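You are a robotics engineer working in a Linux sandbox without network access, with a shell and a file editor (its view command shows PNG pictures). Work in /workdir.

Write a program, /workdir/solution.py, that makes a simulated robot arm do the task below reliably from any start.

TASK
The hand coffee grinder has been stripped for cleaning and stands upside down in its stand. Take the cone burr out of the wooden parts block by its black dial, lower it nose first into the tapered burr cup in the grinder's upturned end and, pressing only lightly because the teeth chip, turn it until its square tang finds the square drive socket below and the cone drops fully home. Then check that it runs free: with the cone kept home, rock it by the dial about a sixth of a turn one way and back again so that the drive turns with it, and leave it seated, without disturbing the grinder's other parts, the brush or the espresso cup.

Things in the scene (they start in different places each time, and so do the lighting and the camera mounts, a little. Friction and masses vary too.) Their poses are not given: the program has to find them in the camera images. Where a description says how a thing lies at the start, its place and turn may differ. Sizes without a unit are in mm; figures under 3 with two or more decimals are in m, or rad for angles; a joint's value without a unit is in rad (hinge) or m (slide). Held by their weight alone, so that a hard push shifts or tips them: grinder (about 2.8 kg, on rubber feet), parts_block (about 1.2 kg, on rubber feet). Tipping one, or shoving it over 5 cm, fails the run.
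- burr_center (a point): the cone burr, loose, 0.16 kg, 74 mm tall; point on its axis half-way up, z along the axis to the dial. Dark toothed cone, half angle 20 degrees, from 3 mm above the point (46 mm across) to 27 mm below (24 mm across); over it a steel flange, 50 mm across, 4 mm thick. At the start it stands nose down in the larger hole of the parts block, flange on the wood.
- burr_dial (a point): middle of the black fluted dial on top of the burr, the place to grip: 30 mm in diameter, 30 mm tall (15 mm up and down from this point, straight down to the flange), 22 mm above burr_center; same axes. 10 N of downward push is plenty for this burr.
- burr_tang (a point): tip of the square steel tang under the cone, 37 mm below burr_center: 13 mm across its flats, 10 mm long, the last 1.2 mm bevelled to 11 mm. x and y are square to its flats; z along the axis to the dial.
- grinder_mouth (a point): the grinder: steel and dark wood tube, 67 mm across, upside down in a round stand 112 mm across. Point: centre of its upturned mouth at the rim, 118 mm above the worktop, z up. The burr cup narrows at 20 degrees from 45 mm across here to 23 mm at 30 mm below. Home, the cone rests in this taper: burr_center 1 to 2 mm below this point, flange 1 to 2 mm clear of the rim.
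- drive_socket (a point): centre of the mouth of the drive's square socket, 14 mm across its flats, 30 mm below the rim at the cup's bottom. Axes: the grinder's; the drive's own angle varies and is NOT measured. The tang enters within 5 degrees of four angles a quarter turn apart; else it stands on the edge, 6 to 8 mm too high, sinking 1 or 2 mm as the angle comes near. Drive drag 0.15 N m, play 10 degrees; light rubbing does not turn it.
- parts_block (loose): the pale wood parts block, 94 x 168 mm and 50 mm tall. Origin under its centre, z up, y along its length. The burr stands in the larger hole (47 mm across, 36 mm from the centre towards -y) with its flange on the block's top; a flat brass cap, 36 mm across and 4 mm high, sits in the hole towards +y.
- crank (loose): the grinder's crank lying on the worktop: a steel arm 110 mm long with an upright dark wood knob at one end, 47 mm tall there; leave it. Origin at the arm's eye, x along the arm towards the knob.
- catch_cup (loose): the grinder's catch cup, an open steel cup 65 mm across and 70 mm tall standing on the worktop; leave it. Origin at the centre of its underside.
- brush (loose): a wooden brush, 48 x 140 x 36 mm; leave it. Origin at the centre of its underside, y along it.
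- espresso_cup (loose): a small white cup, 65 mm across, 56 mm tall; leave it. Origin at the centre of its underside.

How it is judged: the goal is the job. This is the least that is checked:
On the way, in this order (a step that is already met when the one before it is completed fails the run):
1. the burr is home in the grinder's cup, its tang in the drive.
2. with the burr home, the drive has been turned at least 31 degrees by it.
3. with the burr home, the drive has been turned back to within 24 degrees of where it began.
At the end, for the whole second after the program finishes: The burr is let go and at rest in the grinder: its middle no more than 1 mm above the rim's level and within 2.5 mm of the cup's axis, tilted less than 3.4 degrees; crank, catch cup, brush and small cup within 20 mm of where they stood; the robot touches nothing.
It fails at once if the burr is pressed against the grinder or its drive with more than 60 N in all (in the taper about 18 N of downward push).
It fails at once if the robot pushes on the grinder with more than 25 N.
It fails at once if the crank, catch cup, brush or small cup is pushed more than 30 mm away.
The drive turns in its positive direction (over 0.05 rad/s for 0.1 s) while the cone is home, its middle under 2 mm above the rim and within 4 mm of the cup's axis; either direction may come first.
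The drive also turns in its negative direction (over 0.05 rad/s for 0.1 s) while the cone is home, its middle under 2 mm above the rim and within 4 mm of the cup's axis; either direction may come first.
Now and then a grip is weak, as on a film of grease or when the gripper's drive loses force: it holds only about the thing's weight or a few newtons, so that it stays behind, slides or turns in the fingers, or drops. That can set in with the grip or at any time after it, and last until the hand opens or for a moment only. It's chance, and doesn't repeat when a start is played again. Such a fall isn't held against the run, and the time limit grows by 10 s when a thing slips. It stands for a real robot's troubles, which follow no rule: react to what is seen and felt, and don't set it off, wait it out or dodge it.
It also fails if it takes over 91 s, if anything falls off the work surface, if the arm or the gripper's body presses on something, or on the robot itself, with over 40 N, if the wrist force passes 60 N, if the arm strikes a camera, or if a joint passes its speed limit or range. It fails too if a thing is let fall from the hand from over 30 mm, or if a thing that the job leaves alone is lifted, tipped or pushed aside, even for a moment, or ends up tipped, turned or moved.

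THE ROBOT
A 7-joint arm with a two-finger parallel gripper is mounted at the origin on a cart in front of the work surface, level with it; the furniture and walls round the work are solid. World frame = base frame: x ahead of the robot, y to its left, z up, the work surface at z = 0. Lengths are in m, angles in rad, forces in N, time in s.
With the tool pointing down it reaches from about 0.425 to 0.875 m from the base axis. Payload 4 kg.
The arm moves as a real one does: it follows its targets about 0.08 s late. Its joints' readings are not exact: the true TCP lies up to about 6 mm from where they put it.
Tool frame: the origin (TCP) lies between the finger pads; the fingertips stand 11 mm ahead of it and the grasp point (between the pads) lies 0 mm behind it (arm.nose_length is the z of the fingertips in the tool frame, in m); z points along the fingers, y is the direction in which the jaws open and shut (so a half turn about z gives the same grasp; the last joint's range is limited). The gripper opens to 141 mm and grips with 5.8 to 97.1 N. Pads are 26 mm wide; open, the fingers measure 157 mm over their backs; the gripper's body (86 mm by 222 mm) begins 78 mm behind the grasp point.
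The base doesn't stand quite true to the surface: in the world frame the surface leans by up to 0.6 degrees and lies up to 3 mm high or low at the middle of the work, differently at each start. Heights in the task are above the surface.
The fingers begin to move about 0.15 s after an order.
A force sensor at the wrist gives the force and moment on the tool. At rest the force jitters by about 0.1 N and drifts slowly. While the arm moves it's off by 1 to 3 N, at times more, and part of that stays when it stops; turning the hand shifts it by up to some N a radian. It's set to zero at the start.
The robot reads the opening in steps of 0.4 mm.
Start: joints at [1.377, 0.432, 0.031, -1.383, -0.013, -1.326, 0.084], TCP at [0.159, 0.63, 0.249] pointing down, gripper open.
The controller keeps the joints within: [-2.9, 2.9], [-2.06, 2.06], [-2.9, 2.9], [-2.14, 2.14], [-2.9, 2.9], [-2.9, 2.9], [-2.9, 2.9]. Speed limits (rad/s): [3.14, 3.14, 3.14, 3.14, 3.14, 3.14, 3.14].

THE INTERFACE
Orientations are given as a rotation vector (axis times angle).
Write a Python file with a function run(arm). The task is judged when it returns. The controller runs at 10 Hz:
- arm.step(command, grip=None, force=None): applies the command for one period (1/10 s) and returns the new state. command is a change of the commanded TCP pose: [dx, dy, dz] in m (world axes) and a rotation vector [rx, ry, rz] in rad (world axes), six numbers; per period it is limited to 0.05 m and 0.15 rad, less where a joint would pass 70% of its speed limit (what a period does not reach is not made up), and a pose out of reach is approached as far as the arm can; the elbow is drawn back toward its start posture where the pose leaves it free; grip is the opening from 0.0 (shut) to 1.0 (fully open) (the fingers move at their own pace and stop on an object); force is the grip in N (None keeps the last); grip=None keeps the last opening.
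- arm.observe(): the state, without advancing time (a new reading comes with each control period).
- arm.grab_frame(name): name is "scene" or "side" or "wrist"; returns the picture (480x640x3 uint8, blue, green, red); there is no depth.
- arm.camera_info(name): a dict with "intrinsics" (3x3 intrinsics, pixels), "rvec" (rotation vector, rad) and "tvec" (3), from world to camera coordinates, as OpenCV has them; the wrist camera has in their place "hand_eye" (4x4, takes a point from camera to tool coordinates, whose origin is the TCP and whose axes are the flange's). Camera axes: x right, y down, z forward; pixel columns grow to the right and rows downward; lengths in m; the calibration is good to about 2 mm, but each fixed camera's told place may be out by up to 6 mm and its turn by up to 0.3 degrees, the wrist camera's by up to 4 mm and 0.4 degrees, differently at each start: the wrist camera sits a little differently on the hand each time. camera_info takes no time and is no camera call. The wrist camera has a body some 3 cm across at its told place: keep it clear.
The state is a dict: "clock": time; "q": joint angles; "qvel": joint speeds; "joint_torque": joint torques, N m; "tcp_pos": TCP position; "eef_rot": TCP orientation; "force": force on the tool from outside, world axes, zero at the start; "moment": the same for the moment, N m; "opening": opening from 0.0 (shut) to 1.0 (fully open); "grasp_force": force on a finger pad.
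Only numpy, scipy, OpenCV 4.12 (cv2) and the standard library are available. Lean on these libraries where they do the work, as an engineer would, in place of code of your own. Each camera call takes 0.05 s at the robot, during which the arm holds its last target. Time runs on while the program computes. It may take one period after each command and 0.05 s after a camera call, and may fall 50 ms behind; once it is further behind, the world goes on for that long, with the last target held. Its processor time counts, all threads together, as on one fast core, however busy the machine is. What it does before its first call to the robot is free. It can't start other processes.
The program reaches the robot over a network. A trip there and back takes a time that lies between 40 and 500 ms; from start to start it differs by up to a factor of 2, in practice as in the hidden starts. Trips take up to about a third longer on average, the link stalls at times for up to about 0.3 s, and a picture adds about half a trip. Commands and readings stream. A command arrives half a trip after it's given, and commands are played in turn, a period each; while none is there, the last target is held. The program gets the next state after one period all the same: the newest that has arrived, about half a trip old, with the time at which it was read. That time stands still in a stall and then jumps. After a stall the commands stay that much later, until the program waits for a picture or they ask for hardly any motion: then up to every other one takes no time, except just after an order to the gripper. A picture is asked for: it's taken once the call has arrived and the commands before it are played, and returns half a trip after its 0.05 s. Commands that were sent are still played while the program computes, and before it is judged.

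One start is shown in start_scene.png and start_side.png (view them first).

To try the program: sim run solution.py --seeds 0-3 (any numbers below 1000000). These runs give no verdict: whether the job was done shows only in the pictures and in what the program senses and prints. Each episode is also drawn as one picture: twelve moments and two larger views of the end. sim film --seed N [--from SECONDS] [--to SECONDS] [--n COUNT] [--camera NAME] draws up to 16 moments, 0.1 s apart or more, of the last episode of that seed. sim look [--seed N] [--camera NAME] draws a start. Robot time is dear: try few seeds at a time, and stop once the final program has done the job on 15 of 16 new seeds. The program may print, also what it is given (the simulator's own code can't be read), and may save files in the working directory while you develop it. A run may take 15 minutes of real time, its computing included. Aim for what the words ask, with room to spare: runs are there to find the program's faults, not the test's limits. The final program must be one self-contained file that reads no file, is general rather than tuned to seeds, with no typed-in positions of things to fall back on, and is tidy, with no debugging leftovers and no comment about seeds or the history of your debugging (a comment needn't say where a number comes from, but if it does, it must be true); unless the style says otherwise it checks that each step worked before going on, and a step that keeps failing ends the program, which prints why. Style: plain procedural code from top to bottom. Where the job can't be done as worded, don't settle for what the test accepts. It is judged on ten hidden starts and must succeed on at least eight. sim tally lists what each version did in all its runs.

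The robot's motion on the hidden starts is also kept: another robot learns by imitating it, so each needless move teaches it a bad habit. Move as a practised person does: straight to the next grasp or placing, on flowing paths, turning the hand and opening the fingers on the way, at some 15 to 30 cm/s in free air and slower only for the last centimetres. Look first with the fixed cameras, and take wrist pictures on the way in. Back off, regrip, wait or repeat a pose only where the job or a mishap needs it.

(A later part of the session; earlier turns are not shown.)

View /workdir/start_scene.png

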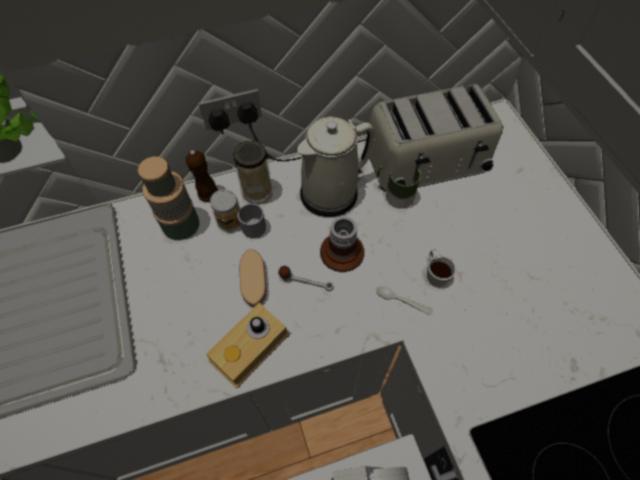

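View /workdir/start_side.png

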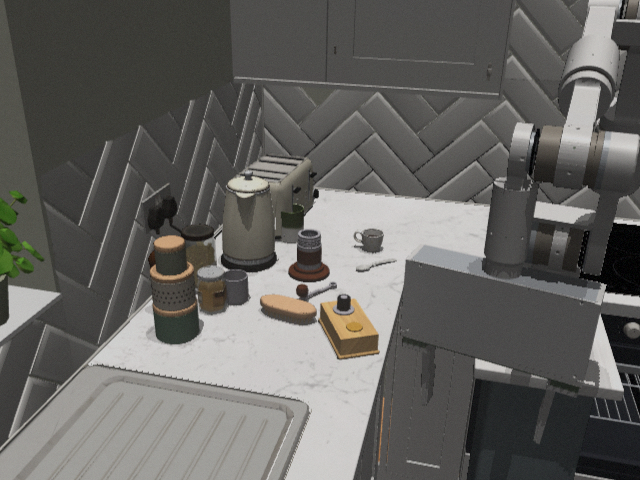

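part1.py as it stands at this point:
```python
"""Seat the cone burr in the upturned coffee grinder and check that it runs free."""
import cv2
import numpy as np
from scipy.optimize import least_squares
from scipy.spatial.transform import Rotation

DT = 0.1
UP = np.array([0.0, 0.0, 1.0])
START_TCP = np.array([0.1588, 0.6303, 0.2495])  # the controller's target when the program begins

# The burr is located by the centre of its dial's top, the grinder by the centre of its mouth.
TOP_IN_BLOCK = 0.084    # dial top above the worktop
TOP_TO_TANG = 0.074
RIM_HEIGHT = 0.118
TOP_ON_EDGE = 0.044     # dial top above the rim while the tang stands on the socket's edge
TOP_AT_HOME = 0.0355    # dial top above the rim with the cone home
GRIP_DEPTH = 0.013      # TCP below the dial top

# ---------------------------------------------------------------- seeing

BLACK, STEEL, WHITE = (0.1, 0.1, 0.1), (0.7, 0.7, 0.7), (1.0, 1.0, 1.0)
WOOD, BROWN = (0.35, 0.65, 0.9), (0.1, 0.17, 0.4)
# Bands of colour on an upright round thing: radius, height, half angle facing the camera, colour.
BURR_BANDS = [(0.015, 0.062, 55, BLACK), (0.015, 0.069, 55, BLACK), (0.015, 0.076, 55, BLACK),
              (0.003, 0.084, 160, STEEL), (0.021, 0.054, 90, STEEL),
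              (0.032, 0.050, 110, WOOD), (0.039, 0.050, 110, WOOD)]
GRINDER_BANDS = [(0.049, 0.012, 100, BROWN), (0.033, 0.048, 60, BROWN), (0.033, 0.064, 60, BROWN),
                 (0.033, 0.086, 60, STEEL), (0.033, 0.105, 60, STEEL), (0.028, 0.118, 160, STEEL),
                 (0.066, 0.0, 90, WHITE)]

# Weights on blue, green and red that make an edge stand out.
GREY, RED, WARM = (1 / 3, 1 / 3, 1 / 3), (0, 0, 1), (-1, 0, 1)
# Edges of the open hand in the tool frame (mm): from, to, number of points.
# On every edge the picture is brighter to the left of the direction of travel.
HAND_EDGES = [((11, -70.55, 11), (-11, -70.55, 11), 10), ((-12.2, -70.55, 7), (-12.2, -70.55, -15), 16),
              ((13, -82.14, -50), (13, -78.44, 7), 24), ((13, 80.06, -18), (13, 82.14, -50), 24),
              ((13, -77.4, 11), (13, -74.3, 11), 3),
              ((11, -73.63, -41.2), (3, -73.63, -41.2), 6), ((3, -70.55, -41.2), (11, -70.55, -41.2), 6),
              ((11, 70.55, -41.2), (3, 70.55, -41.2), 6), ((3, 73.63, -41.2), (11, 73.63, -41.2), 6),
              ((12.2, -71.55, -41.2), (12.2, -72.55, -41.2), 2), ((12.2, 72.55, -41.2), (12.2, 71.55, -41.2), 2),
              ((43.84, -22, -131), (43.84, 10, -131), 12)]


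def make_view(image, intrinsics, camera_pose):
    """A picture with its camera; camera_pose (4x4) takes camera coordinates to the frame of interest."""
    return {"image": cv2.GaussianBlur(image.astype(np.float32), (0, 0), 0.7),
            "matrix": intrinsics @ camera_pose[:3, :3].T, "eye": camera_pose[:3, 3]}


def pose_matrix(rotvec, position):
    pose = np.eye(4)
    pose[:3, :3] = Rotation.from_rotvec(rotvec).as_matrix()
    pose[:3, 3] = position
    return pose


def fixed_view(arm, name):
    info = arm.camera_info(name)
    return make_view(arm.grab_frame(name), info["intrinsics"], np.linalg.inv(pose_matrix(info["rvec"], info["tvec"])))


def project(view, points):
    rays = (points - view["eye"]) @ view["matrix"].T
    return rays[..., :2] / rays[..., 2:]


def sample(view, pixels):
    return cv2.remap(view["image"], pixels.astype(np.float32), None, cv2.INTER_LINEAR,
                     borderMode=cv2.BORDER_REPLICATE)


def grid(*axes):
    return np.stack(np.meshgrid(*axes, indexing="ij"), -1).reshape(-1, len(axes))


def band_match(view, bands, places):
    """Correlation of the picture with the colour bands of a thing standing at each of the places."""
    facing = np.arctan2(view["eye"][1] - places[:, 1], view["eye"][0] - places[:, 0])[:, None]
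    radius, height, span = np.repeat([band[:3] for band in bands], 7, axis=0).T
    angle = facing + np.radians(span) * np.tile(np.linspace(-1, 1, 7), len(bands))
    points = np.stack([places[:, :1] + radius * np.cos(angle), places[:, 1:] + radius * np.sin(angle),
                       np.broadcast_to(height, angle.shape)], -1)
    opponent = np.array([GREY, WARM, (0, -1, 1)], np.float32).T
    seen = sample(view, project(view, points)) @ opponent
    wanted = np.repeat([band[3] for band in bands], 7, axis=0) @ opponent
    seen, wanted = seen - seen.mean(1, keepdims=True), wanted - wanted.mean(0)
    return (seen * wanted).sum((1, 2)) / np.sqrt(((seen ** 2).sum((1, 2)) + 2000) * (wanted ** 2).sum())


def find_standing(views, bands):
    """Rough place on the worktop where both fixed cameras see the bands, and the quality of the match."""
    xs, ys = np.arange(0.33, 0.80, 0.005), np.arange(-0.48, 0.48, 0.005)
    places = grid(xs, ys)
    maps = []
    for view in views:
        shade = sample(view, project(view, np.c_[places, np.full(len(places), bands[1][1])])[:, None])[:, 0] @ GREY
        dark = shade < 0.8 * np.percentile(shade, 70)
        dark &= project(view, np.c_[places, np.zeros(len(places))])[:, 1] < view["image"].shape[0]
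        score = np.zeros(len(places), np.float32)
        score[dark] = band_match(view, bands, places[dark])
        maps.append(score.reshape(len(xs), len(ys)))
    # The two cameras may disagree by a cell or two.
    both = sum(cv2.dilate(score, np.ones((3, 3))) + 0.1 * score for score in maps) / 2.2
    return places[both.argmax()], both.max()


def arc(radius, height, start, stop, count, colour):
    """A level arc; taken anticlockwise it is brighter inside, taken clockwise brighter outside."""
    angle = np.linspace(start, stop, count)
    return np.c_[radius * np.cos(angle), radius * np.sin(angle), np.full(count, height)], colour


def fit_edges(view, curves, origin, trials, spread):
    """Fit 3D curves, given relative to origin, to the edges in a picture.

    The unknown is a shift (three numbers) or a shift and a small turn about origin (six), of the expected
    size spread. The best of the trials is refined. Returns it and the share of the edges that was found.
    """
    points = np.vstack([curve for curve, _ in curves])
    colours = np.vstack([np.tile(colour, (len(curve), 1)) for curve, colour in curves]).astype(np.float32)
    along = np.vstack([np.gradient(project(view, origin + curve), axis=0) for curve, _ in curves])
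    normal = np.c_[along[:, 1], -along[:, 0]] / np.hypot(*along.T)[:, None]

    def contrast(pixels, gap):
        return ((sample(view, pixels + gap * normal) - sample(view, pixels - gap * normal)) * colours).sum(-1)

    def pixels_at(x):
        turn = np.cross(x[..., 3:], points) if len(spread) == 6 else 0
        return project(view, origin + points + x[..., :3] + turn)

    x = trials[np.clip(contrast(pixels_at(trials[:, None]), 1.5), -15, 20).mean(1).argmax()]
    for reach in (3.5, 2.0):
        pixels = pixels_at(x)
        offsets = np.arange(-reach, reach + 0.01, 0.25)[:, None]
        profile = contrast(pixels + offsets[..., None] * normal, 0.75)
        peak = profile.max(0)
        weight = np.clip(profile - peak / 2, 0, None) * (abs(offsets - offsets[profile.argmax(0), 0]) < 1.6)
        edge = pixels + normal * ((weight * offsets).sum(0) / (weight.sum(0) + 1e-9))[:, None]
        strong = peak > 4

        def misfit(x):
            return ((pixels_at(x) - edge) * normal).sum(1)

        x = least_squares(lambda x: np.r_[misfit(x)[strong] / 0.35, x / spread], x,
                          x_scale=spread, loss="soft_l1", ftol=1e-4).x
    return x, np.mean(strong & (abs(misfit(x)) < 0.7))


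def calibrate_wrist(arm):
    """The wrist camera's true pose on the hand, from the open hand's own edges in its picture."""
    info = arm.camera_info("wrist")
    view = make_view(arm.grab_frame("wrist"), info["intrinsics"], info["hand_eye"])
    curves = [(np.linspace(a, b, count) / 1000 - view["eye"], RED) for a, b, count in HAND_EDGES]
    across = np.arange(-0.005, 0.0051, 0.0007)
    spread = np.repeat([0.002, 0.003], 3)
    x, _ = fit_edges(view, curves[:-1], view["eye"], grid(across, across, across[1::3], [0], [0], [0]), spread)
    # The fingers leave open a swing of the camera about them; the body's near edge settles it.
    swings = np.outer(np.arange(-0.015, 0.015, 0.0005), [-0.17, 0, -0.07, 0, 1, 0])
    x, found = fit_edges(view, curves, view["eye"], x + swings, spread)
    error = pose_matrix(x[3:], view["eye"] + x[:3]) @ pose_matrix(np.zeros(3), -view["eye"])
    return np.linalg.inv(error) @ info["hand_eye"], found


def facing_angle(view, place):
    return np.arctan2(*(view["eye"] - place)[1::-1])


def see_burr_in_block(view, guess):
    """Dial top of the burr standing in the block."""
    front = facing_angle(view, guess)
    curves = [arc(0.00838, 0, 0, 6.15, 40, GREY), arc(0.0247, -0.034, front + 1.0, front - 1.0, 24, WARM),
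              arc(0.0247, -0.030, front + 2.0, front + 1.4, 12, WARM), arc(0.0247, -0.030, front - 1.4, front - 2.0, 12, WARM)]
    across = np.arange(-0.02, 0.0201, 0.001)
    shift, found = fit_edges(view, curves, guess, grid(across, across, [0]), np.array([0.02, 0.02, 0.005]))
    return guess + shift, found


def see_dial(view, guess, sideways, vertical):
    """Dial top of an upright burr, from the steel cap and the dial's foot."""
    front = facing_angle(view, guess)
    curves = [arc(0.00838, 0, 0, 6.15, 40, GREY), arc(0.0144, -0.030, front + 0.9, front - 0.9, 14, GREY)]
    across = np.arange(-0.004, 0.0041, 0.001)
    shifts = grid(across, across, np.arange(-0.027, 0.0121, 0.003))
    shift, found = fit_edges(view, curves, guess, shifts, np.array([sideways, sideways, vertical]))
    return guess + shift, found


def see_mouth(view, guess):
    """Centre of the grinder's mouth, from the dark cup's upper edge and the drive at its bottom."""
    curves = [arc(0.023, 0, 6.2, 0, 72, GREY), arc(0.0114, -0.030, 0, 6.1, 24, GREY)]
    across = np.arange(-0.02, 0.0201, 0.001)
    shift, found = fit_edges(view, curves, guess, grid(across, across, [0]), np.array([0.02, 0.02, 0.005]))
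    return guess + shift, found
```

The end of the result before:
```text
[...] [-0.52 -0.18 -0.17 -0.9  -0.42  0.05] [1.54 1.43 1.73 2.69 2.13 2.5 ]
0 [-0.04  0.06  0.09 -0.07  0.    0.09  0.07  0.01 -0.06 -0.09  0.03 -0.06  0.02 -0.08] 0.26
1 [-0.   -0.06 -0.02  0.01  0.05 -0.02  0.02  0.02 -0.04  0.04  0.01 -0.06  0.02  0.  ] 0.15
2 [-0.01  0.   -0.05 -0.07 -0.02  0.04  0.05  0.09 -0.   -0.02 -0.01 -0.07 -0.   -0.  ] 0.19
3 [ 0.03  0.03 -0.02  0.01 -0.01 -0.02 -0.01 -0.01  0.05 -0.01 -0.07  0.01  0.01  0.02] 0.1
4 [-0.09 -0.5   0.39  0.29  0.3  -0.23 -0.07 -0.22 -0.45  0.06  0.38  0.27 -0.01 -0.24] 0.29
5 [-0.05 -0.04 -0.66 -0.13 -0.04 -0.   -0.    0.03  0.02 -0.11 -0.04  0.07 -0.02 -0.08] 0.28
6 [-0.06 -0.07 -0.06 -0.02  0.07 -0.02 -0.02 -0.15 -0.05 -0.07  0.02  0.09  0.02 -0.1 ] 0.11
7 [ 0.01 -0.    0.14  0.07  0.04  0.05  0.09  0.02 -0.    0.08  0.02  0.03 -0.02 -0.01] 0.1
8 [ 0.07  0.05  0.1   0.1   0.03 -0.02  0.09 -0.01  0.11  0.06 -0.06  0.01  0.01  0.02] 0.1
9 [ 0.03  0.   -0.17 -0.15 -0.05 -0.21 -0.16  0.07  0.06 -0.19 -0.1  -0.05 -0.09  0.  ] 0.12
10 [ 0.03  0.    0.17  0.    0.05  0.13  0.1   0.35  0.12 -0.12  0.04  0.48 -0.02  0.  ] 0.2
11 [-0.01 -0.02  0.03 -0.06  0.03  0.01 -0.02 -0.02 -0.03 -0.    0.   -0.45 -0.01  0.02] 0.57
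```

```bash
cd /workdir; python - <<'E'
s=open('part1.py').read()
s=s.replace("((43.84, -22, -131), (43.84, 10, -131), 12)","((28.18, -34, -98.9), (28.18, 18, -98.9), 18)").replace("((13, -82.14, -50), (13, -78.44, 7), 24), ((13, 80.06, -18), (13, 82.14, -50), 24)","((12.86, -82.31, -50), (13.02, -78.43, 7), 24), ((12.95, 80.13, -18), (12.86, 82.31, -50), 24)").replace("-41.2","-41.15")
open('part1.py','w').write(s)
E
python v.py
cat > part2.py <<'E'


# ---------------------------------------------------------------- moving

def yaw_of(state):
    x_axis = Rotation.from_rotvec(state["eef_rot"]).apply([1, 0, 0])
    return np.arctan2(x_axis[1], x_axis[0])


def turned(vector, angle):
    return Rotation.from_rotvec(angle * UP).apply(vector)


def tool_pose(state):
    return pose_matrix(state["eef_rot"], state["tcp_pos"])


def send(bot, position, yaw, grip=None, force=None):
    """One period towards an absolute target; the hand always points straight down."""
    command = np.r_[position - bot["position"], 0, 0, yaw - bot["yaw"]]
    bot.update(position=np.array(position), yaw=yaw, state=bot["arm"].step(command, grip=grip, force=force))
    return bot["state"]


def hold(bot, periods, grip=None, force=None):
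    return [send(bot, bot["position"], bot["yaw"], grip, force) for _ in range(periods)]


def eased(duration, ramp):
    """Progress from 0 to 1, period by period, with smooth ramps of the speed at both ends."""
    time = (np.arange(max(2, round(duration / DT))) + 0.5) * DT
    speed = np.sin(np.pi / 2 * np.clip(np.minimum(time, time[::-1]) / ramp, 0, 1)) ** 2
    return np.cumsum(speed) / speed.sum()


def glide(bot, points, yaw, speed, ramp, grip=None, stop=None):
    """Follow the Bezier curve of the control points, turning on the way. False if stop(state) cut it short."""
    curve = np.array([bot["position"], *points])[:, None]
    t = np.linspace(0, 1, 100)[:, None]
    while len(curve) > 1:
        curve = (1 - t) * curve[:-1] + t * curve[1:]
    length = np.r_[0, np.cumsum(np.linalg.norm(np.diff(curve[0], axis=0), axis=1))]
    first_yaw = bot["yaw"]
    for share in eased(max(length[-1] / speed, abs(yaw - first_yaw) / 1.0) + ramp, ramp):
        position = [np.interp(share * length[-1], length, column) for column in curve[0].T]
        state = send(bot, position, first_yaw + share * (yaw - first_yaw), grip)
        if stop and stop(state):
            return False
    return True


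def settle(bot, tolerance):
    """Hold until the arm has stopped swinging about its target."""
    calm = 0
    for _ in range(20):
        clock = bot["state"]["clock"]
        state = hold(bot, 1)[0]
        if state["clock"] > clock:
            calm = calm + 1 if np.linalg.norm(state["tcp_pos"] - bot["position"]) < tolerance else 0
        if calm == 2:
            break


def wrist_view(bot):
    image = bot["arm"].grab_frame("wrist")
    bot["state"] = bot["arm"].observe()
    return make_view(image, bot["arm"].camera_info("wrist")["intrinsics"], tool_pose(bot["state"]) @ bot["hand_eye"])


def run(arm):
    np.set_printoptions(suppress=True,linewidth=200,precision=2)
    state = arm.observe()
    bot = {"arm": arm, "state": state, "position": START_TCP, "yaw": yaw_of(state)}
    yaw0=bot["yaw"]
    views = [fixed_view(arm, name) for name in ("scene", "side")]
    bot["hand_eye"], found = calibrate_wrist(arm)
    b, qb = find_standing(views, BURR_BANDS)
    g, qg = find_standing(views, GRINDER_BANDS)
    top = np.r_[b, TOP_IN_BLOCK]; mouth = np.r_[g, RIM_HEIGHT]
    yaw = np.arctan2(b[1], b[0])
    look = top + 0.04 * UP
    glide(bot, [look + 0.07 * UP, look], yaw, 0.3, 0.8, grip=0.42)
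    settle(bot, 0.001)
    top, q = see_burr_in_block(wrist_view(bot), top); print('burr', top*1e3, q, qb, qg, found)
    glide(bot, [top + 0.01*UP, top - GRIP_DEPTH * UP], yaw, 0.1, 0.5)
    hold(bot, 1); hold(bot, 9, grip=0, force=10)
    s = bot["state"]; held = turned(top - s["tcp_pos"], -yaw); print('held', held*1e3, s['opening']*141, s['grasp_force'])
    look = mouth + [0, 0.05, 0.025 + TOP_TO_TANG - GRIP_DEPTH]
    yaw = -0.8
    p = bot["position"]
    glide(bot, [p + 0.10*UP, np.r_[p[:2], look[2]+.01], look], yaw, 0.25, 0.8)
    settle(bot, 0.0004)
    S = hold(bot, 1)
    v = wrist_view(bot); s = bot["state"]
    mouth, q = see_mouth(v, mouth); print('mouth', mouth*1e3, q)
    t2, q = see_dial(v, s["tcp_pos"] + turned(held, yaw), 0.001, 0.001)
    print('dial free', turned(t2 - s["tcp_pos"], -yaw)*1e3, q)
    ray = t2 - v["eye"]; t2 = v["eye"] + ray * (s["tcp_pos"][2] + held[2] - v["eye"][2]) / ray[2]
    held = turned(t2 - s["tcp_pos"], -yaw); print('dial ray', held*1e3)
    end = mouth + (TOP_ON_EDGE + 0.004) * UP - turned(held, yaw)
    glide(bot, [np.r_[end[:2], look[2]], end + 0.03*UP, end], yaw, 0.09, 0.6)
    S = hold(bot, 4)
    F0 = np.mean([s["force"] for s in S], 0); M0 = np.mean([s["moment"][2] for s in S])
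    bias = complex(*F0[:2]) / (np.exp(1j*yaw) - np.exp(1j*yaw0))
    lead = 0.001; axis = mouth[:2].copy(); rate = 0; mode = 0; n = 0
    print('F0', F0, M0, 'k', len(arm.L))
    for i in range(260):
        s = bot["state"]; y = yaw_of(s); c = bias * (np.exp(1j*y) - np.exp(1j*yaw0))
        F = s["force"] - [c.real, c.imag, F0[2]]; M = s["moment"][2] - M0
        h = s["tcp_pos"][2] + held[2] - mouth[2]
        lead += 0.15 * (0.18e-3 * (6 - F[2]) - lead)
        lat = np.hypot(*F[:2]); axis += 0.03e-3 * F[:2] * max(0, 1 - 1.5 / lat)
        if mode == 0 and F[2] > 2: mode = 1; edge = h
        if mode < 2 and h < TOP_ON_EDGE - 0.005: mode = 2
        if mode == 2 and F[2] > 2: n += 1
        if mode == 2 and n > 3: mode = 3; ys = bot["yaw"]; sg = 1 if ys < 0 else -1
        if mode == 3 and abs(bot["yaw"] - ys) > 1.0: mode = 4
        if mode == 4 and sg*(bot["yaw"] - ys) < 0: break
        if mode == 1 and bot["yaw"] > 1.0: break
        want = [0, 0.25 if mode == 1 and h > edge - .0007 else 0.12, 0, 0.6, -0.6][mode] * (sg if mode > 2 else 1)
        rate += np.clip(want - rate, -.15, .15)
        yaw = bot["yaw"] + rate * DT
        p = np.r_[axis - turned(held, yaw)[:2], s["tcp_pos"][2] - lead]
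        print(i, mode, '%.2f yaw %6.1f h %5.2f lead %5.2f Mz %6.3f' % (s['clock'], np.degrees(y), h*1e3, lead*1e3, M), F, (s["tcp_pos"][:2] + turned(held, y)[:2] - mouth[:2])*1e3, (axis-mouth[:2])*1e3, round(s['opening']*141,1))
        send(bot, p, yaw, force=20 if mode > 2 else None)
    hold(bot, 3); v = wrist_view(bot); s = bot["state"]
    t2, q = see_dial(v, s["tcp_pos"] + turned(held, yaw), 0.001, 0.001); print('dial', (t2 - mouth)*1e3, turned(t2 - s["tcp_pos"], -yaw)*1e3, q)
    hold(bot, 5, grip=0.42)
    glide(bot, [bot["position"] + 0.05*UP], yaw, 0.12, 0.4); settle(bot, .0004)
    t2, q = see_dial(wrist_view(bot), mouth + TOP_AT_HOME*UP, 0.001, 0.003); print('dial', (t2 - mouth)*1e3, q)
E
cat part1.py part2.py logwrap.py > dev.py; sim run dev.py --seeds 0
```

```text
[505.  95.] 0.97 [625. -65.] 0.80 0.27 0.06 [0.32 2.36 0.01] [-3.25  0.78  1.71] 0.93
[580. 140.] 0.97 [ 515. -205.] 0.81 0.22 0.05 [ 0.96 -2.03  0.56] [-6.38  0.28  1.55] 0.93
[575.  75.] 0.96 [ 540. -245.] 0.84 0.21 0.05 [ 1.74 -0.66 -1.18] [ 1.51 -0.25 -3.87] 0.90
[410. 190.] 0.97 [ 515. -245.] 0.80 0.22 0.05 [-1.45 -0.62  1.11] [-4.06  0.98  0.42] 0.93
[490.  90.] 0.93 [ 590. -215.] 0.78 0.22 0.05 [-3.71 -1.41 -2.01] [-1.29 -1.94 -3.46] 0.94
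[520. 130.] 0.97 [ 560. -225.] 0.78 0.23 0.05 [-1.97 -0.14 -3.62] [-2.29 -0.15  3.35] 0.93
[590. 190.] 0.95 [ 450. -255.] 0.82 0.26 0.06 [-1.23 -1.47  2.25] [-2.75  1.81  1.54] 0.93
[540.   0.] 0.96 [ 475. -150.] 0.73 0.23 0.05 [-1.4   1.42  0.2 ] [0.38 3.03 3.6 ] 0.93
[465. 130.] 0.90 [ 535. -175.] 0.78 0.27 0.06 [-0.17  1.18  0.29] [ 0.86  0.11 -3.83] 0.93
[480. 185.] 0.94 [ 610. -145.] 0.73 0.27 0.06 [-0.61 -1.59  0.82] [ 0.04 -4.28  0.1 ] 0.93
[475. 205.] 0.96 [ 630. -275.] 0.75 0.21 0.06 [ 1.08  2.19 -2.53] [-3.63 -0.01  1.71] 0.92
[455. 175.] 0.87 [ 550. -260.] 0.85 0.28 0.05 [ 1.72 -0.44 -2.08] [ 5.54  1.14 -1.42] 0.93
[540. 165.] 0.96 [435. -25.] 0.82 0.24 0.06 [-2.37 -0.46  2.03] [-4.38 -0.   -2.26] 0.94
[480. 165.] 0.98 [ 570. -290.] 0.84 0.23 0.05 [-0.36 -2.18  1.58] [ 0.5  -5.15 -1.76] 0.92
78695 3 [577.2  133.49  83.41] 1.00 0.027 [576.42 133.31  80.89] 1.0
78695 4 [577.02 134.39  82.44] 1.00 0.024 [576.28 134.23  80.44] 1.0
78695 10 [577.15 134.61  83.12] 1.00 0.028 [576.59 134.48  81.64] 1.0
78695 17 [576.54 134.78  83.25] 0.99 0.030 [576.52 134.46  82.59] 0.9814814814814815
78695 18 [577.15 134.22  83.11] 1.00 0.028 [576.55 134.67  81.15] 1.0
[ 517.53 -204.88  117.48] 1.0
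[ 516.4  -206.85  117.87] 1.0
87332 6 [503.09  91.81  79.18] 1.00 0.027 [502.2   91.84  76.48] 0.9814814814814815
87332 22 [502.97  92.03  78.98] 1.00 0.027 [502.48  91.28  76.33] 1.0
87332 26 [503.    91.93  79.14] 0.99 0.027 [502.29  92.86  75.69] 1.0
87332 30 [503.22  92.11  78.79] 1.00 0.027 [502.36  92.13  76.1 ] 0.9629629629629629
60995 6 [567.99  66.41  79.8 ] 1.00 0.031 [566.78  66.11  76.61] 1.0
60995 22 [568.06  67.05  80.93] 1.00 0.029 [567.2   65.97  77.4 ] 1.0
60995 26 [567.98  66.25  80.35] 0.98 0.029 [566.76  67.19  75.99] 0.9629629629629629
60995 30 [567.89  66.63  79.38] 0.99 0.029 [566.9   66.36  76.74] 1.0
seed 0: ran (35.65 s, 0.2 s of it while the program computed)
  peaks (forces smoothed over 0.04 s; joint_speed as a share of its limit): {'wrist_N': 22.95, 'joint_speed': 0.29}
  printed:
    burr [577.31 134.54  83.36] 0.9772727272727273 0.96672964 0.8076624 0.926829268292683
    held [ 0.2  -0.03 13.52] 29.72619555935098 9.99404177069664
    mouth [ 516.4  -207.44  118.25] 1.0
    dial free [-2.83 -0.88 13.84] 0.05555555555555555
    dial ray [-2.98 -0.9  13.52]
    F0 [ 3.21 -9.36  0.12] -0.09659957255520432 k 113
    0 0 12.93 yaw  -45.7 h 47.01 lead  1.02 Mz -0.001 [ 0.05 -0.39 -0.16] [0.29 1.17] [0. 0.] 0.4
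    1 0 13.03 yaw  -45.8 h 46.57 lead  1.02 Mz  0.002 [ 0.25 -0.51  0.05] [-0.03  0.58] [0. 0.] 0.4
    2 0 13.13 yaw  -45.8 h 46.17 lead  1.03 Mz  0.001 [ 0.12 -0.31  0.13] [-0.23  0.23] [0. 0.] 0.4
    3 0 13.23 yaw  -45.8 h 45.44 lead  1.04 Mz  0.000 [ 0.3  -0.38 -0.23] [-0.16 -0.  ] [0. 0.] 0.4
    4 0 13.33 yaw  -45.8 h 44.71 lead  1.06 Mz -0.002 [-0.3  -0.51 -0.36] [-0.3   0.01] [0. 0.] 0.4
    5 0 13.43 yaw  -45.8 h 44.75 lead  1.06 Mz  0.002 [-0.24 -0.4   0.04] [-0.15 -0.07] [0. 0.] 0.4
    6 0 13.53 yaw  -45.8 h 44.46 lead  1.07 Mz  0.001 [-0.32 -0.05 -0.24] [-0.05 -0.07] [0. 0.] 0.4
    7 0 13.62 yaw  -45.8 h 43.91 lead  1.08 Mz -0.009 [-0.37 -0.58 -0.31] [-0.04 -0.04] [0. 0.] 0.4
    8 0 13.73 yaw  -45.8 h 43.60 lead  1.08 Mz -0.005 [-0.07 -0.45 -0.03] [-0.06  0.02] [0. 0.] 0.4
    9 0 13.83 yaw  -45.8 h 43.51 lead  1.08 Mz -0.001 [-0.43 -0.64 -0.14] [ 0.01 -0.01] [0. 0.] 0.4
    10 0 13.93 yaw  -45.8 h 43.09 lead  1.08 Mz -0.004 [-0.36 -0.36  0.07] [0.02 0.  ] [0. 0.] 0.4
    11 0 14.03 yaw  -45.8 h 42.61 lead  1.08 Mz  0.006 [-0.44 -0.1   0.04] [-0.02  0.02] [0. 0.] 0.4
    12 0 14.13 yaw  -45.8 h 42.35 lead  1.08 Mz -0.001 [-0.29 -0.17 -0.16] [-0.05  0.04] [0. 0.] 0.4
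    13 0 14.23 yaw  -45.8 h 42.21 lead  1.08 Mz  0.002 [-0.41 -0.33  0.13] [ 0.02 -0.01] [0. 0.] 0.4
    14 0 14.33 yaw  -45.8 h 41.76 lead  1.08 Mz -0.004 [-0.29 -0.25  0.01] [0.   0.01] [0. 0.] 0.4
    15 0 14.43 yaw  -45.8 h 41.37 lead  1.09 Mz  0.003 [-0.22 -0.6  -0.44] [-0.02  0.01] [0. 0.] 0.4
    16 0 14.53 yaw  -45.8 h 41.05 lead  1.08 Mz -0.007 [ 0.   -0.35  0.23] [-0.03  0.02] [0. 0.] 0.4
    17 0 14.63 yaw  -45.8 h 40.70 lead  1.09 Mz  0.002 [-0.27 -0.73 -0.2 ] [-0.03  0.01] [0. 0.] 0.4
    18 0 14.73 yaw  -45.8 h 40.30 lead  1.09 Mz -0.003 [-0.13 -0.46 -0.21] [-0.03  0.01] [0. 0.] 0.4
    19 0 14.83 yaw  -45.8 h 40.18 lead  1.10 Mz -0.004 [-0.44 -0.46 -0.25] [ 0.01 -0.  ] [0. 0.] 0.4
    20 0 14.93 yaw  -45.8 h 39.88 lead  1.10 Mz -0.004 [-0.1  -0.49 -0.29] [ 0.02 -0.  ] [0. 0.] 0.4
    21 0 15.03 yaw  -45.8 h 39.55 lead  1.11 Mz -0.005 [-0.27 -0.5  -0.21] [0.01 0.  ] [0. 0.] 0.4
    22 0 15.13 yaw  -45.8 h 39.23 lead  1.10 Mz -0.000 [-0.39 -0.3  -0.02] [-0.    0.01] [0. 0.] 0.4
    23 2 15.22 yaw  -45.8 h 38.98 lead  1.09 Mz -0.003 [-0.3  -0.36  0.21] [0.01 0.  ] [0. 0.] 0.4
    24 2 15.33 yaw  -45.8 h 38.65 lead  1.10 Mz  0.001 [-0.22 -0.39 -0.15] [0. 0.] [0. 0.] 0.4
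    25 2 15.43 yaw  -45.8 h 38.35 lead  1.10 Mz -0.006 [-0.23 -0.5  -0.15] [0. 0.] [0. 0.] 0.4
    26 2 15.53 yaw  -45.8 h 38.08 lead  1.10 Mz -0.007 [-0.37 -0.63 -0.19] [ 0. -0.] [0. 0.] 0.4
    27 2 15.62 yaw  -45.8 h 37.83 lead  1.10 Mz -0.006 [ 0.18 -0.37 -0.17] [0.01 0.  ] [0. 0.] 0.4
    28 2 15.73 yaw  -45.8 h 37.53 lead  1.10 Mz -0.004 [ 0.21 -0.35 -0.07] [0.02 0.  ] [0. 0.] 0.4
    29 2 15.83 yaw  -45.8 h 37.26 lead  1.10 Mz -0.002 [ 0.03 -0.23 -0.13] [0.02 0.01] [0. 0.] 0.4
    30 2 15.93 yaw  -45.8 h 37.02 lead  1.10 Mz  0.005 [ 0.09 -0.15 -0.14] [ 0.02 -0.  ] [0. 0.] 0.4
    31 2 16.03 yaw  -45.8 h 36.77 lead  1.10 Mz  0.001 [ 0.05 -0.32 -0.06] [ 0.03 -0.  ] [0. 0.] 0.4
    32 2 16.13 yaw  -45.8 h 36.53 lead  1.10 Mz -0.001 [-0.18 -0.22 -0.16] [ 0.03 -0.01] [0. 0.] 0.4
    33 2 16.23 yaw  -45.8 h 36.31 lead  1.10 Mz -0.002 [-0.06 -0.12 -0.23] [ 0.04 -0.  ] [0. 0.] 0.4
    34 2 16.33 yaw  -45.8 h 36.09 lead  1.10 Mz  0.001 [-0.25 -0.26  0.02] [ 0.04 -0.01] [0. 0.] 0.4
    35 2 16.40 yaw  -45.8 h 35.95 lead  1.10 Mz  0.001 [-0.5  -0.39 -0.1 ] [ 0.05 -0.01] [0. 0.] 0.4
    36 2 16.53 yaw  -45.8 h 35.68 lead  1.10 Mz  0.004 [-0.31 -0.19  0.02] [ 0.06 -0.01] [0. 0.] 0.4
    37 2 16.63 yaw  -45.8 h 35.58 lead  1.10 Mz  0.002 [-0.12 -0.27 -0.08] [ 0.06 -0.01] [0. 0.] 0.4
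    38 2 16.73 yaw  -45.8 h 35.42 lead  1.09 Mz -0.002 [-0.11  0.09 -0.02] [ 0.06 -0.01] [0. 0.] 0.4
    39 2 16.83 yaw  -45.8 h 35.25 lead  1.10 Mz  0.001 [-0.13 -0.04 -0.31] [ 0.07 -0.01] [0. 0.] 0.4
    40 2 16.93 yaw  -45.8 h 35.06 lead  1.10 Mz -0.008 [ 0.18 -0.35 -0.16] [ 0.07 -0.01] [0. 0.] 0.4
    41 2 17.03 yaw  -45.8 h 34.91 lead  1.10 Mz -0.005 [-0.05 -0.36 -0.01] [ 0.07 -0.01] [0. 0.] 0.4
    42 2 17.13 yaw  -45.8 h 34.76 lead  1.09 Mz -0.001 [-0.02 -0.22  0.07] [ 0.07 -0.01] [0. 0.] 0.4
    43 2 17.23 yaw  -45.8 h 34.62 lead  1.10 Mz -0.007 [ 0.   -0.44 -0.16] [ 0.07 -0.01] [0. 0.] 0.4
    44 2 17.33 yaw  -45.8 h 34.45 lead  1.10 Mz -0.004 [-0.07 -0.3  -0.27] [ 0.08 -0.01] [0. 0.] 0.4
    45 2 17.43 yaw  -45.8 h 34.32 lead  1.11 Mz  0.001 [-0.12 -0.45 -0.27] [ 0.08 -0.01] [0. 0.] 0.4
    46 2 17.53 yaw  -45.8 h 34.18 lead  1.12 Mz -0.004 [-0.04 -0.52 -0.63] [ 0.08 -0.02] [0. 0.] 0.4
    47 2 17.63 yaw  -45.8 h 34.05 lead  1.13 Mz -0.001 [-0.12 -0.4  -0.58] [ 0.08 -0.02] [0. 0.] 0.4
    48 2 17.73 yaw  -45.8 h 33.78 lead  1.14 Mz -0.003 [-0.49 -0.36 -0.56] [ 0.09 -0.03] [0. 0.] 0.4
    49 2 17.83 yaw  -45.8 h 33.37 lead  1.14 Mz -0.000 [-0.38 -0.11 -0.37] [0.01 0.01] [0. 0.] 0.4
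    50 2 17.93 yaw  -45.8 h 33.12 lead  1.13 Mz -0.001 [-0.16 -0.12 -0.11] [-0.01  0.01] [0. 0.] 0.4
    51 2 18.03 yaw  -45.8 h 32.92 lead  1.13 Mz -0.006 [-0.09 -0.32 -0.04] [-0.01  0.  ] [0. 0.] 0.4
    52 2 18.13 yaw  -45.8 h 32.65 lead  1.12 Mz -0.003 [-0.19 -0.19 -0.01] [-0.  0.] [0. 0.] 0.4
    53 2 18.23 yaw  -45.8 h 32.30 lead  1.12 Mz  0.002 [-0.23 -0.66 -0.27] [-0.01  0.01] [0. 0.] 0.4
    54 2 18.33 yaw  -45.8 h 31.99 lead  1.12 Mz -0.001 [ 0.08 -0.61 -0.21] [-0.02  0.01] [0. 0.] 0.4
    55 2 18.43 yaw  -45.8 h 31.79 lead  1.12 Mz -0.000 [-0.26 -0.51 -0.09] [-0.01  0.01] [0. 0.] 0.4
    56 2 18.53 yaw  -45.8 h 31.53 lead  1.11 Mz -0.005 [-0.04 -0.51  0.12] [-0.01  0.  ] [0. 0.] 0.4
    57 2 18.63 yaw  -45.8 h 31.20 lead  1.12 Mz -0.005 [-0.02 -0.43 -0.46] [-0.01  0.01] [0. 0.] 0.4
    58 2 18.73 yaw  -45.8 h 30.88 lead  1.11 Mz -0.001 [-0.09 -0.19 -0.04] [-0.02  0.01] [0. 0.] 0.4
    59 2 18.82 yaw  -45.8 h 30.68 lead  1.11 Mz  0.001 [-0.1  -0.31 -0.22] [-0.02  0.01] [0. 0.] 0.4
    60 2 18.93 yaw  -45.8 h 30.43 lead  1.12 Mz -0.007 [ 0.08 -0.43 -0.35] [-0.01  0.  ] [0. 0.] 0.4
    61 2 19.03 yaw  -45.8 h 30.11 lead  1.12 Mz -0.005 [-0.05 -0.59 -0.31] [-0.01  0.01] [0. 0.] 0.4
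    62 2 19.13 yaw  -45.8 h 29.79 lead  1.12 Mz -0.003 [ 0.19 -0.57 -0.15] [-0.02  0.01] [0. 0.] 0.4
    63 2 19.23 yaw  -45.8 h 29.56 lead  1.11 Mz -0.006 [-0.05 -0.1   0.08] [-0.01  0.01] [0. 0.] 0.4
    64 2 19.32 yaw  -45.8 h 29.34 lead  1.12 Mz  0.004 [ 0.04 -0.29 -0.39] [-0.01  0.01] [0. 0.] 0.4
    65 2 19.43 yaw  -45.8 h 29.01 lead  1.12 Mz  0.001 [-0.09 -0.24 -0.16] [-0.01  0.01] [0. 0.] 0.4
    66 2 19.53 yaw  -45.8 h 28.69 lead  1.12 Mz -0.004 [-0.01 -0.33 -0.31] [-0.02  0.01] [0. 0.] 0.4
    67 2 19.62 yaw  -45.8 h 28.47 lead  1.12 Mz -0.010 [ 0.28 -0.05 -0.23] [-0.02  0.01] [0. 0.] 0.4
    68 2 19.73 yaw  -45.8 h 28.22 lead  1.11 Mz  0.000 [ 0.14 -0.18  0.21] [-0.01  0.01] [0. 0.] 0.4
    69 2 19.82 yaw  -45.8 h 27.93 lead  1.11 Mz -0.002 [-0.07 -0.26 -0.1 ] [-0.01  0.01] [0. 0.] 0.4
    70 2 19.93 yaw  -45.8 h 27.59 lead  1.11 Mz  0.000 [ 0.02 -0.05 -0.24] [-0.02  0.01] [0. 0.] 0.4
    71 2 20.02 yaw  -45.8 h 27.37 lead  1.10 Mz -0.002 [-0.01 -0.12  0.11] [-0.02  0.01] [0. 0.] 0.4
    72 2 20.13 yaw  -45.8 h 27.12 lead  1.09 Mz -0.004 [ 0.05 -0.11  0.14] [-0.01  0.01] [0. 0.] 0.4
    73 2 20.23 yaw  -45.8 h 26.84 lead  1.10 Mz  0.003 [ 0.03 -0.22 -0.12] [-0.01  0.01] [0. 0.] 0.4
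    74 2 20.32 yaw  -45.8 h 26.54 lead  1.10 Mz -0.000 [ 0.23 -0.1  -0.09] [-0.02  0.01] [0. 0.] 0.4
    75 2 20.43 yaw  -45.8 h 26.27 lead  1.09 Mz -0.004 [ 0.24 -0.38 -0.03] [-0.02  0.01] [0. 0.] 0.4
    76 2 20.53 yaw  -45.8 h 26.04 lead  1.09 Mz -0.006 [ 0.39 -0.27 -0.07] [-0.01  0.01] [0. 0.] 0.4
    77 2 20.63 yaw  -45.8 h 25.75 lead  1.10 Mz -0.006 [ 0.34 -0.48 -0.27] [-0.01  0.01] [0. 0.] 0.4
    78 2 20.73 yaw  -45.8 h 25.46 lead  1.10 Mz -0.004 [ 0.15 -0.01 -0.19] [-0.01  0.01] [0. 0.] 0.4
    79 2 20.83 yaw  -45.8 h 25.18 lead  1.09 Mz  0.001 [ 0.11 -0.34  0.35] [-0.02  0.01] [0. 0.] 0.4
    80 2 20.93 yaw  -45.8 h 24.94 lead  1.10 Mz -0.006 [ 0.1  -0.36 -0.32] [-0.01  0.01] [0. 0.] 0.4
    81 2 21.03 yaw  -45.8 h 24.67 lead  1.10 Mz -0.000 [ 0.09 -0.16 -0.06] [-0.01  0.01] [0. 0.] 0.4
    82 2 21.13 yaw  -45.8 h 24.37 lead  1.10 Mz  0.007 [ 0.12 -0.13 -0.13] [-0.02  0.01] [0. 0.] 0.4
    83 2 21.23 yaw  -45.8 h 24.11 lead  1.09 Mz -0.006 [ 0.33 -0.22  0.11] [-0.02  0.01] [0. 0.] 0.4
    84 2 21.32 yaw  -45.8 h 23.90 lead  1.10 Mz -0.003 [-0.13  0.1  -0.28] [-0.01  0.01] [0. 0.] 0.4
    85 2 21.43 yaw  -45.8 h 23.58 lead  1.09 Mz -0.001 [-0.03 -0.11  0.06] [-0.01  0.01] [0. 0.] 0.4
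    86 2 21.52 yaw  -45.8 h 23.32 lead  1.09 Mz  0.002 [-0.07  0.25 -0.03] [-0.02  0.01] [0. 0.] 0.4
    87 2 21.63 yaw  -45.8 h 23.02 lead  1.10 Mz -0.002 [ 0.1  -0.13 -0.28] [-0.02  0.02] [0. 0.] 0.4
    88 2 21.73 yaw  -45.8 h 22.82 lead  1.09 Mz -0.001 [ 0.15 -0.06  0.04] [-0.02  0.  ] [0. 0.] 0.4
    89 2 21.82 yaw  -45.8 h 22.53 lead  1.10 Mz  0.000 [ 0.41 -0.   -0.17] [-0.01  0.01] [0. 0.] 0.4
    90 2 21.93 yaw  -45.8 h 22.23 lead  1.08 Mz  0.006 [ 0.14 -0.01  0.37] [-0.01  0.01] [0. 0.] 0.4
    91 2 22.03 yaw  -45.8 h 21.94 lead  1.08 Mz  0.000 [0.04 0.08 0.17] [-0.02  0.01] [0. 0.] 0.4
    92 2 22.13 yaw  -45.8 h 21.72 lead  1.08 Mz -0.001 [-0.02 -0.07  0.03] [-0.01  0.01] [0. 0.] 0.4
    93 2 22.23 yaw  -45.8 h 21.45 lead  1.08 Mz -0.003 [-0.3   0.02  0.1 ] [-0.01  0.01] [0. 0.] 0.4
    94 2 22.33 yaw  -45.8 h 21.16 lead  1.08 Mz  0.004 [0.14 0.17 0.02] [-0.02  0.01] [0. 0.] 0.4
    95 2 22.43 yaw  -45.8 h 20.88 lead  1.07 Mz  0.000 [0.17 0.3  0.09] [-0.02  0.01] [0. 0.] 0.4
    96 2 22.53 yaw  -45.8 h 20.64 lead  1.08 Mz  0.004 [ 0.11  0.1  -0.06] [-0.02  0.01] [0. 0.] 0.4
    97 2 22.62 yaw  -45.8 h 20.41 lead  1.08 Mz  0.001 [ 0.01 -0.24 -0.06] [-0.01  0.01] [0. 0.] 0.4
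    98 2 22.73 yaw  -45.8 h 20.10 lead  1.08 Mz -0.001 [-0.13  0.12 -0.04] [-0.02  0.01] [0. 0.] 0.4
    99 2 22.82 yaw  -45.8 h 19.84 lead  1.09 Mz -0.003 [ 0.17  0.47 -0.4 ] [-0.02  0.01] [0. 0.] 0.4
    100 2 22.93 yaw  -45.8 h 19.57 lead  1.09 Mz  0.003 [-0.04  0.31 -0.14] [-0.02  0.01] [0. 0.] 0.4
    101 2 23.03 yaw  -45.8 h 19.33 lead  1.09 Mz -0.000 [-0.11 -0.14  0.03] [-0.01  0.01] [0. 0.] 0.4
    102 2 23.13 yaw  -45.8 h 19.04 lead  1.09 Mz  0.000 [ 0.19 -0.26  0.08] [-0.01  0.01] [0. 0.] 0.4
    103 2 23.23 yaw  -45.8 h 18.76 lead  1.08 Mz  0.002 [-0.11 -0.18  0.14] [-0.01  0.01] [0. 0.] 0.4
    104 2 23.32 yaw  -45.8 h 18.51 lead  1.08 Mz  0.001 [-0.18 -0.08 -0.12] [-0.02  0.01] [0. 0.] 0.4
    105 2 23.43 yaw  -45.8 h 18.24 lead  1.08 Mz  0.000 [-0.02 -0.07  0.08] [-0.01  0.01] [0. 0.] 0.4
    106 2 23.53 yaw  -45.8 h 17.96 lead  1.09 Mz -0.007 [-0.1   0.13 -0.15] [-0.01  0.01] [0. 0.] 0.4
    107 2 23.62 yaw  -45.8 h 17.71 lead  1.09 Mz  0.000 [ 0.13 -0.4  -0.19] [-0.02  0.02] [0. 0.] 0.4
    108 2 23.73 yaw  -45.8 h 17.43 lead  1.09 Mz -0.004 [-0.21 -0.49 -0.02] [-0.01  0.02] [0. 0.] 0.4
    109 2 23.83 yaw  -45.8 h 17.17 lead  1.09 Mz -0.005 [ 0.08 -0.45 -0.04] [-0.01  0.02] [0. 0.] 0.4
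    110 2 23.93 yaw  -45.8 h 16.89 lead  1.10 Mz -0.007 [ 0.11 -0.34 -0.35] [-0.02  0.02] [0. 0.] 0.4
    111 2 24.03 yaw  -45.8 h 16.63 lead  1.11 Mz  0.000 [-0.17 -0.51 -0.41] [-0.02  0.01] [0. 0.] 0.4
    112 2 24.06 yaw  -45.8 h 16.57 lead  1.12 Mz  0.002 [-0.09 -0.35 -0.51] [-0.01  0.02] [0. 0.] 0.4
    113 2 24.06 yaw  -45.8 h 16.57 lead  1.12 Mz  0.002 [-0.09 -0.35 -0.51] [-0.01  0.02] [0. 0.] 0.4
    114 2 24.33 yaw  -45.8 h 15.82 lead  1.12 Mz -0.007 [ 0.19 -0.67 -0.15] [-0.02  0.02] [0. 0.] 0.4
    115 2 24.43 yaw  -45.8 h 15.74 lead  1.11 Mz -0.002 [ 0.31 -0.68  0.06] [ 0. -0.] [0. 0.] 0.4
    116 2 24.53 yaw  -45.8 h 15.46 lead  1.11 Mz  0.000 [-0.06 -0.54 -0.1 ] [-0.05 -0.02] [0. 0.] 0.4
    117 2 24.63 yaw  -45.8 h 15.42 lead  1.11 Mz -0.005 [-0.11 -0.22 -0.22] [-0.03 -0.04] [0. 0.] 0.4
    118 2 24.73 yaw  -45.8 h 14.91 lead  1.11 Mz -0.001 [-0.61 -0.41 -0.04] [-0.02 -0.07] [0. 0.] 0.4
    119 2 24.83 yaw  -45.8 h 14.41 lead  1.11 Mz -0.001 [-0.32  0.01 -0.17] [-0.11 -0.09] [0. 0.] 0.4
    120 2 24.93 yaw  -45.8 h 14.29 lead  1.11 Mz -0.002 [-0.36 -0.03 -0.15] [-0.02  0.03] [0. 0.] 0.4
    121 2 25.03 yaw  -45.8 h 13.96 lead  1.11 Mz -0.005 [-0.03 -0.17 -0.32] [0.05 0.06] [0. 0.] 0.4
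    122 2 25.13 yaw  -45.8 h 13.46 lead  1.12 Mz  0.000 [-0.08 -0.25 -0.31] [0.01 0.06] [0. 0.] 0.4
    123 2 25.23 yaw  -45.8 h 13.19 lead  1.12 Mz  0.002 [-0.01 -0.52 -0.24] [-0.01  0.06] [0. 0.] 0.4
    124 2 25.32 yaw  -45.8 h 12.98 lead  1.11 Mz  0.005 [-0.36 -0.04 -0.09] [0.02 0.05] [0. 0.] 0.4
    125 2 25.43 yaw  -45.8 h 12.57 lead  1.12 Mz -0.007 [-0.2  -0.18 -0.36] [-0.    0.05] [0. 0.] 0.4
    126 2 25.53 yaw  -45.8 h 12.18 lead  1.10 Mz -0.005 [-0.4  -0.17  0.41] [-0.05  0.05] [0. 0.] 0.4
    127 2 25.63 yaw  -45.8 h 11.96 lead  1.08 Mz -0.005 [-0.42 -0.29  0.56] [-0.06  0.05] [0. 0.] 0.4
    128 2 25.73 yaw  -45.8 h 11.67 lead  1.05 Mz  0.005 [-0.79 -0.06  1.16] [-0.1  -0.02] [0. 0.] 0.4
    129 2 25.83 yaw  -45.8 h 11.26 lead  1.01 Mz  0.005 [-0.62 -0.05  1.52] [-0.17 -0.05] [0. 0.] 0.4
    130 2 25.93 yaw  -45.8 h 11.01 lead  0.97 Mz  0.000 [-0.84 -0.02  1.85] [-0.2  -0.07] [0. 0.] 0.4
    131 2 26.02 yaw  -45.8 h 10.82 lead  0.93 Mz  0.003 [-1.37  0.34  2.27] [-0.21 -0.07] [0. 0.] 0.4
    132 2 26.13 yaw  -45.8 h 10.49 lead  0.88 Mz  0.004 [-1.49  0.27  2.53] [-0.24 -0.08] [-0.  0.] 0.4
    133 2 26.23 yaw  -45.8 h 10.23 lead  0.83 Mz  0.004 [-1.73  0.21  3.08] [-0.28 -0.08] [-0.01  0.  ] 0.4
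    134 3 26.33 yaw  -45.8 h 10.07 lead  0.77 Mz  0.002 [-1.94  0.43  3.65] [-0.28 -0.09] [-0.02  0.  ] 0.4
    135 3 26.43 yaw  -45.8 h  9.86 lead  0.71 Mz -0.002 [-2.38  0.42  3.91] [-0.3  -0.09] [-0.05  0.01] 0.4
    136 3 26.53 yaw  -45.8 h  9.63 lead  0.64 Mz -0.001 [-2.62  0.72  4.67] [-0.33 -0.09] [-0.08  0.02] 0.4
    137 3 26.63 yaw  -45.3 h  9.32 lead  0.59 Mz -0.017 [-3.29  0.43  4.36] [-0.42 -0.07] [-0.14  0.03] 0.4
    138 3 26.73 yaw  -43.9 h  8.74 lead  0.53 Mz -0.013 [-3.48 -0.12  5.01] [-0.67 -0.24] [-0.2   0.02] 0.4
    139 3 26.83 yaw  -41.6 h  7.89 lead  0.44 Mz -0.031 [-4.59  0.45  6.18] [-1.06 -0.39] [-0.29  0.03] 0.4
    140 3 26.92 yaw  -39.1 h  7.05 lead  0.32 Mz -0.050 [-4.17  1.29  8.02] [-1.4  -0.56] [-0.37  0.06] 0.4
    141 3 26.92 yaw  -39.1 h  7.05 lead  0.22 Mz -0.050 [-4.17  1.29  8.02] [-1.4  -0.56] [-0.46  0.08] 0.4
    142 3 27.12 yaw  -32.3 h  4.66 lead  0.20 Mz -0.018 [-3.75  1.61  5.66] [-2.45 -0.31] [-0.53  0.11] 0.4
    143 3 27.23 yaw  -30.7 h  4.24 lead  0.15 Mz -0.038 [-4.52  1.81  6.51] [-2.69 -0.42] [-0.62  0.15] 0.4
    144 3 27.33 yaw  -28.7 h  3.77 lead  0.14 Mz -0.032 [-4.18  1.64  5.67] [-2.85 -0.48] [-0.7   0.18] 0.4
    145 3 27.43 yaw  -25.5 h  3.50 lead  0.09 Mz -0.036 [-4.97  1.09  7.16] [-3.32 -0.87] [-0.81  0.21] 0.4
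    146 3 27.53 yaw  -22.2 h  2.92 lead -0.12 Mz -0.037 [-6.48  2.62 13.28] [-3.89 -1.49] [-0.96  0.27] 0.4
    147 3 27.63 yaw  -18.8 h  1.90 lead -0.25 Mz -0.047 [-6.79  3.5  11.39] [-4.21 -1.42] [-1.13  0.35] 0.4
    148 3 27.73 yaw  -15.5 h  0.85 lead -0.24 Mz -0.040 [-6.07  1.88  6.88] [-3.98 -0.67] [-1.26  0.4 ] 0.4
    149 3 27.83 yaw  -11.8 h  0.23 lead -0.23 Mz -0.079 [-5.73  2.38  6.93] [-3.99 -0.53] [-1.39  0.45] 0.4
    150 3 27.93 yaw   -8.7 h -0.03 lead -0.23 Mz -0.149 [-5.11  1.13  7.26] [-4.01 -0.81] [-1.5   0.47] 0.4
    151 3 28.03 yaw   -5.0 h -0.38 lead -0.30 Mz -0.111 [-4.98  2.16 10.15] [-3.97 -0.68] [-1.61  0.52] 0.4
    152 3 28.13 yaw   -1.6 h -0.79 lead -0.44 Mz -0.143 [-5.75  3.22 12.84] [-3.98 -0.78] [-1.75  0.6 ] 0.4
    153 4 28.23 yaw    1.8 h -1.17 lead -0.57 Mz -0.239 [-6.36  2.25 13.34] [-3.82 -0.98] [-1.89  0.65] 0.4
    154 4 28.33 yaw    5.2 h -1.40 lead -0.71 Mz -0.292 [-5.52  2.68 14.34] [-3.67 -1.24] [-2.02  0.71] 0.4
    155 4 28.42 yaw    8.1 h -1.57 lead -0.85 Mz -0.134 [-6.26  2.67 14.85] [-3.62 -1.16] [-2.17  0.77] 0.4
    156 4 28.42 yaw    8.1 h -1.57 lead -0.96 Mz -0.134 [-6.26  2.67 14.85] [-3.62 -1.16] [-2.31  0.83] 0.4
    157 4 28.42 yaw    8.1 h -1.57 lead -1.05 Mz -0.134 [-6.26  2.67 14.85] [-3.62 -1.16] [-2.46  0.9 ] 0.4
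    158 4 28.73 yaw   17.3 h -1.98 lead -1.11 Mz -0.109 [-4.35  2.15 13.78] [-3.35 -1.46] [-2.55  0.94] 0.4
    159 4 28.83 yaw   18.2 h -2.02 lead -1.14 Mz -0.205 [-4.39  1.74 13.54] [-3.21 -1.6 ] [-2.64  0.98] 0.4
    160 4 28.93 yaw   18.9 h -2.03 lead -1.18 Mz -0.182 [-3.93  2.89 13.77] [-3.23 -1.69] [-2.72  1.04] 0.4
    161 4 29.03 yaw   19.1 h -1.99 lead -1.15 Mz -0.181 [-3.14  1.47 11.46] [-3.33 -1.63] [-2.77  1.06] 0.4
    162 4 29.13 yaw   18.4 h -1.95 lead -1.06 Mz  0.040 [-1.08  0.42  8.88] [-3.4  -1.56] [-2.77  1.06] 0.4
    163 4 29.23 yaw   17.2 h -1.92 lead -0.87 Mz  0.199 [-0.09 -1.    4.81] [-3.45 -1.39] [-2.77  1.06] 0.4
    164 4 29.33 yaw   14.8 h -1.88 lead -0.74 Mz  0.221 [-0.06 -0.66  6.19] [-3.65 -1.03] [-2.77  1.06] 0.4
    165 4 29.43 yaw   11.8 h -1.78 lead -0.63 Mz  0.304 [-0.31 -1.06  5.99] [-3.89 -0.83] [-2.77  1.06] 0.4
    166 4 29.53 yaw    8.2 h -1.67 lead -0.55 Mz  0.398 [-2.05  0.97  6.4 ] [-3.92 -0.72] [-2.79  1.07] 0.4
    167 4 29.62 yaw    5.1 h -1.62 lead -0.52 Mz  0.380 [-3.    0.78  7.92] [-3.94 -0.61] [-2.84  1.08] 0.4
    168 4 29.73 yaw    1.4 h -1.67 lead -0.52 Mz  0.444 [-3.45  0.51  8.95] [-3.98 -0.44] [-2.9   1.09] 0.4
    169 4 29.82 yaw   -1.8 h -1.78 lead -0.54 Mz  0.283 [-3.04  0.88  9.68] [-4.04 -0.3 ] [-2.95  1.11] 0.4
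    170 4 29.93 yaw   -5.5 h -1.80 lead -0.57 Mz  0.375 [-3.25  0.81  9.94] [-4.13 -0.18] [-3.    1.12] 0.4
    171 4 30.03 yaw   -8.9 h -1.77 lead -0.59 Mz  0.392 [-3.27 -0.09  9.99] [-4.11  0.05] [-3.05  1.12] 0.4
    172 4 30.12 yaw  -12.0 h -1.78 lead -0.63 Mz  0.377 [-4.07  0.32 10.73] [-4.13  0.29] [-3.13  1.12] 0.4
    173 4 30.15 yaw  -12.9 h -1.79 lead -0.66 Mz  0.451 [-4.07  0.17 10.51] [-4.14  0.29] [-3.21  1.13] 0.4
    174 4 30.33 yaw  -19.1 h -1.82 lead -0.69 Mz  0.387 [-3.74  0.22 10.9 ] [-4.1   0.72] [-3.28  1.13] 0.4
    175 4 30.43 yaw  -22.6 h -1.78 lead -0.71 Mz  0.397 [-3.35 -0.33 10.74] [-4.07  0.82] [-3.33  1.13] 0.4
    176 4 30.52 yaw  -25.5 h -1.76 lead -0.75 Mz  0.253 [-3.5   0.78 11.26] [-4.05  0.95] [-3.39  1.14] 0.4
    177 4 30.63 yaw  -29.5 h -1.83 lead -0.72 Mz  0.214 [-3.35  0.43  8.94] [-3.99  1.1 ] [-3.45  1.15] 0.4
    dial [1.88 3.3  0.17] [-0.31  4.13 15.61] 0.16666666666666666
    dial [ 2.6  -6.9  24.35] 0.3148148148148148
    log 78695
seed 0 drawn, picture: /workdir/pics/film_18_0.png
1 run
```

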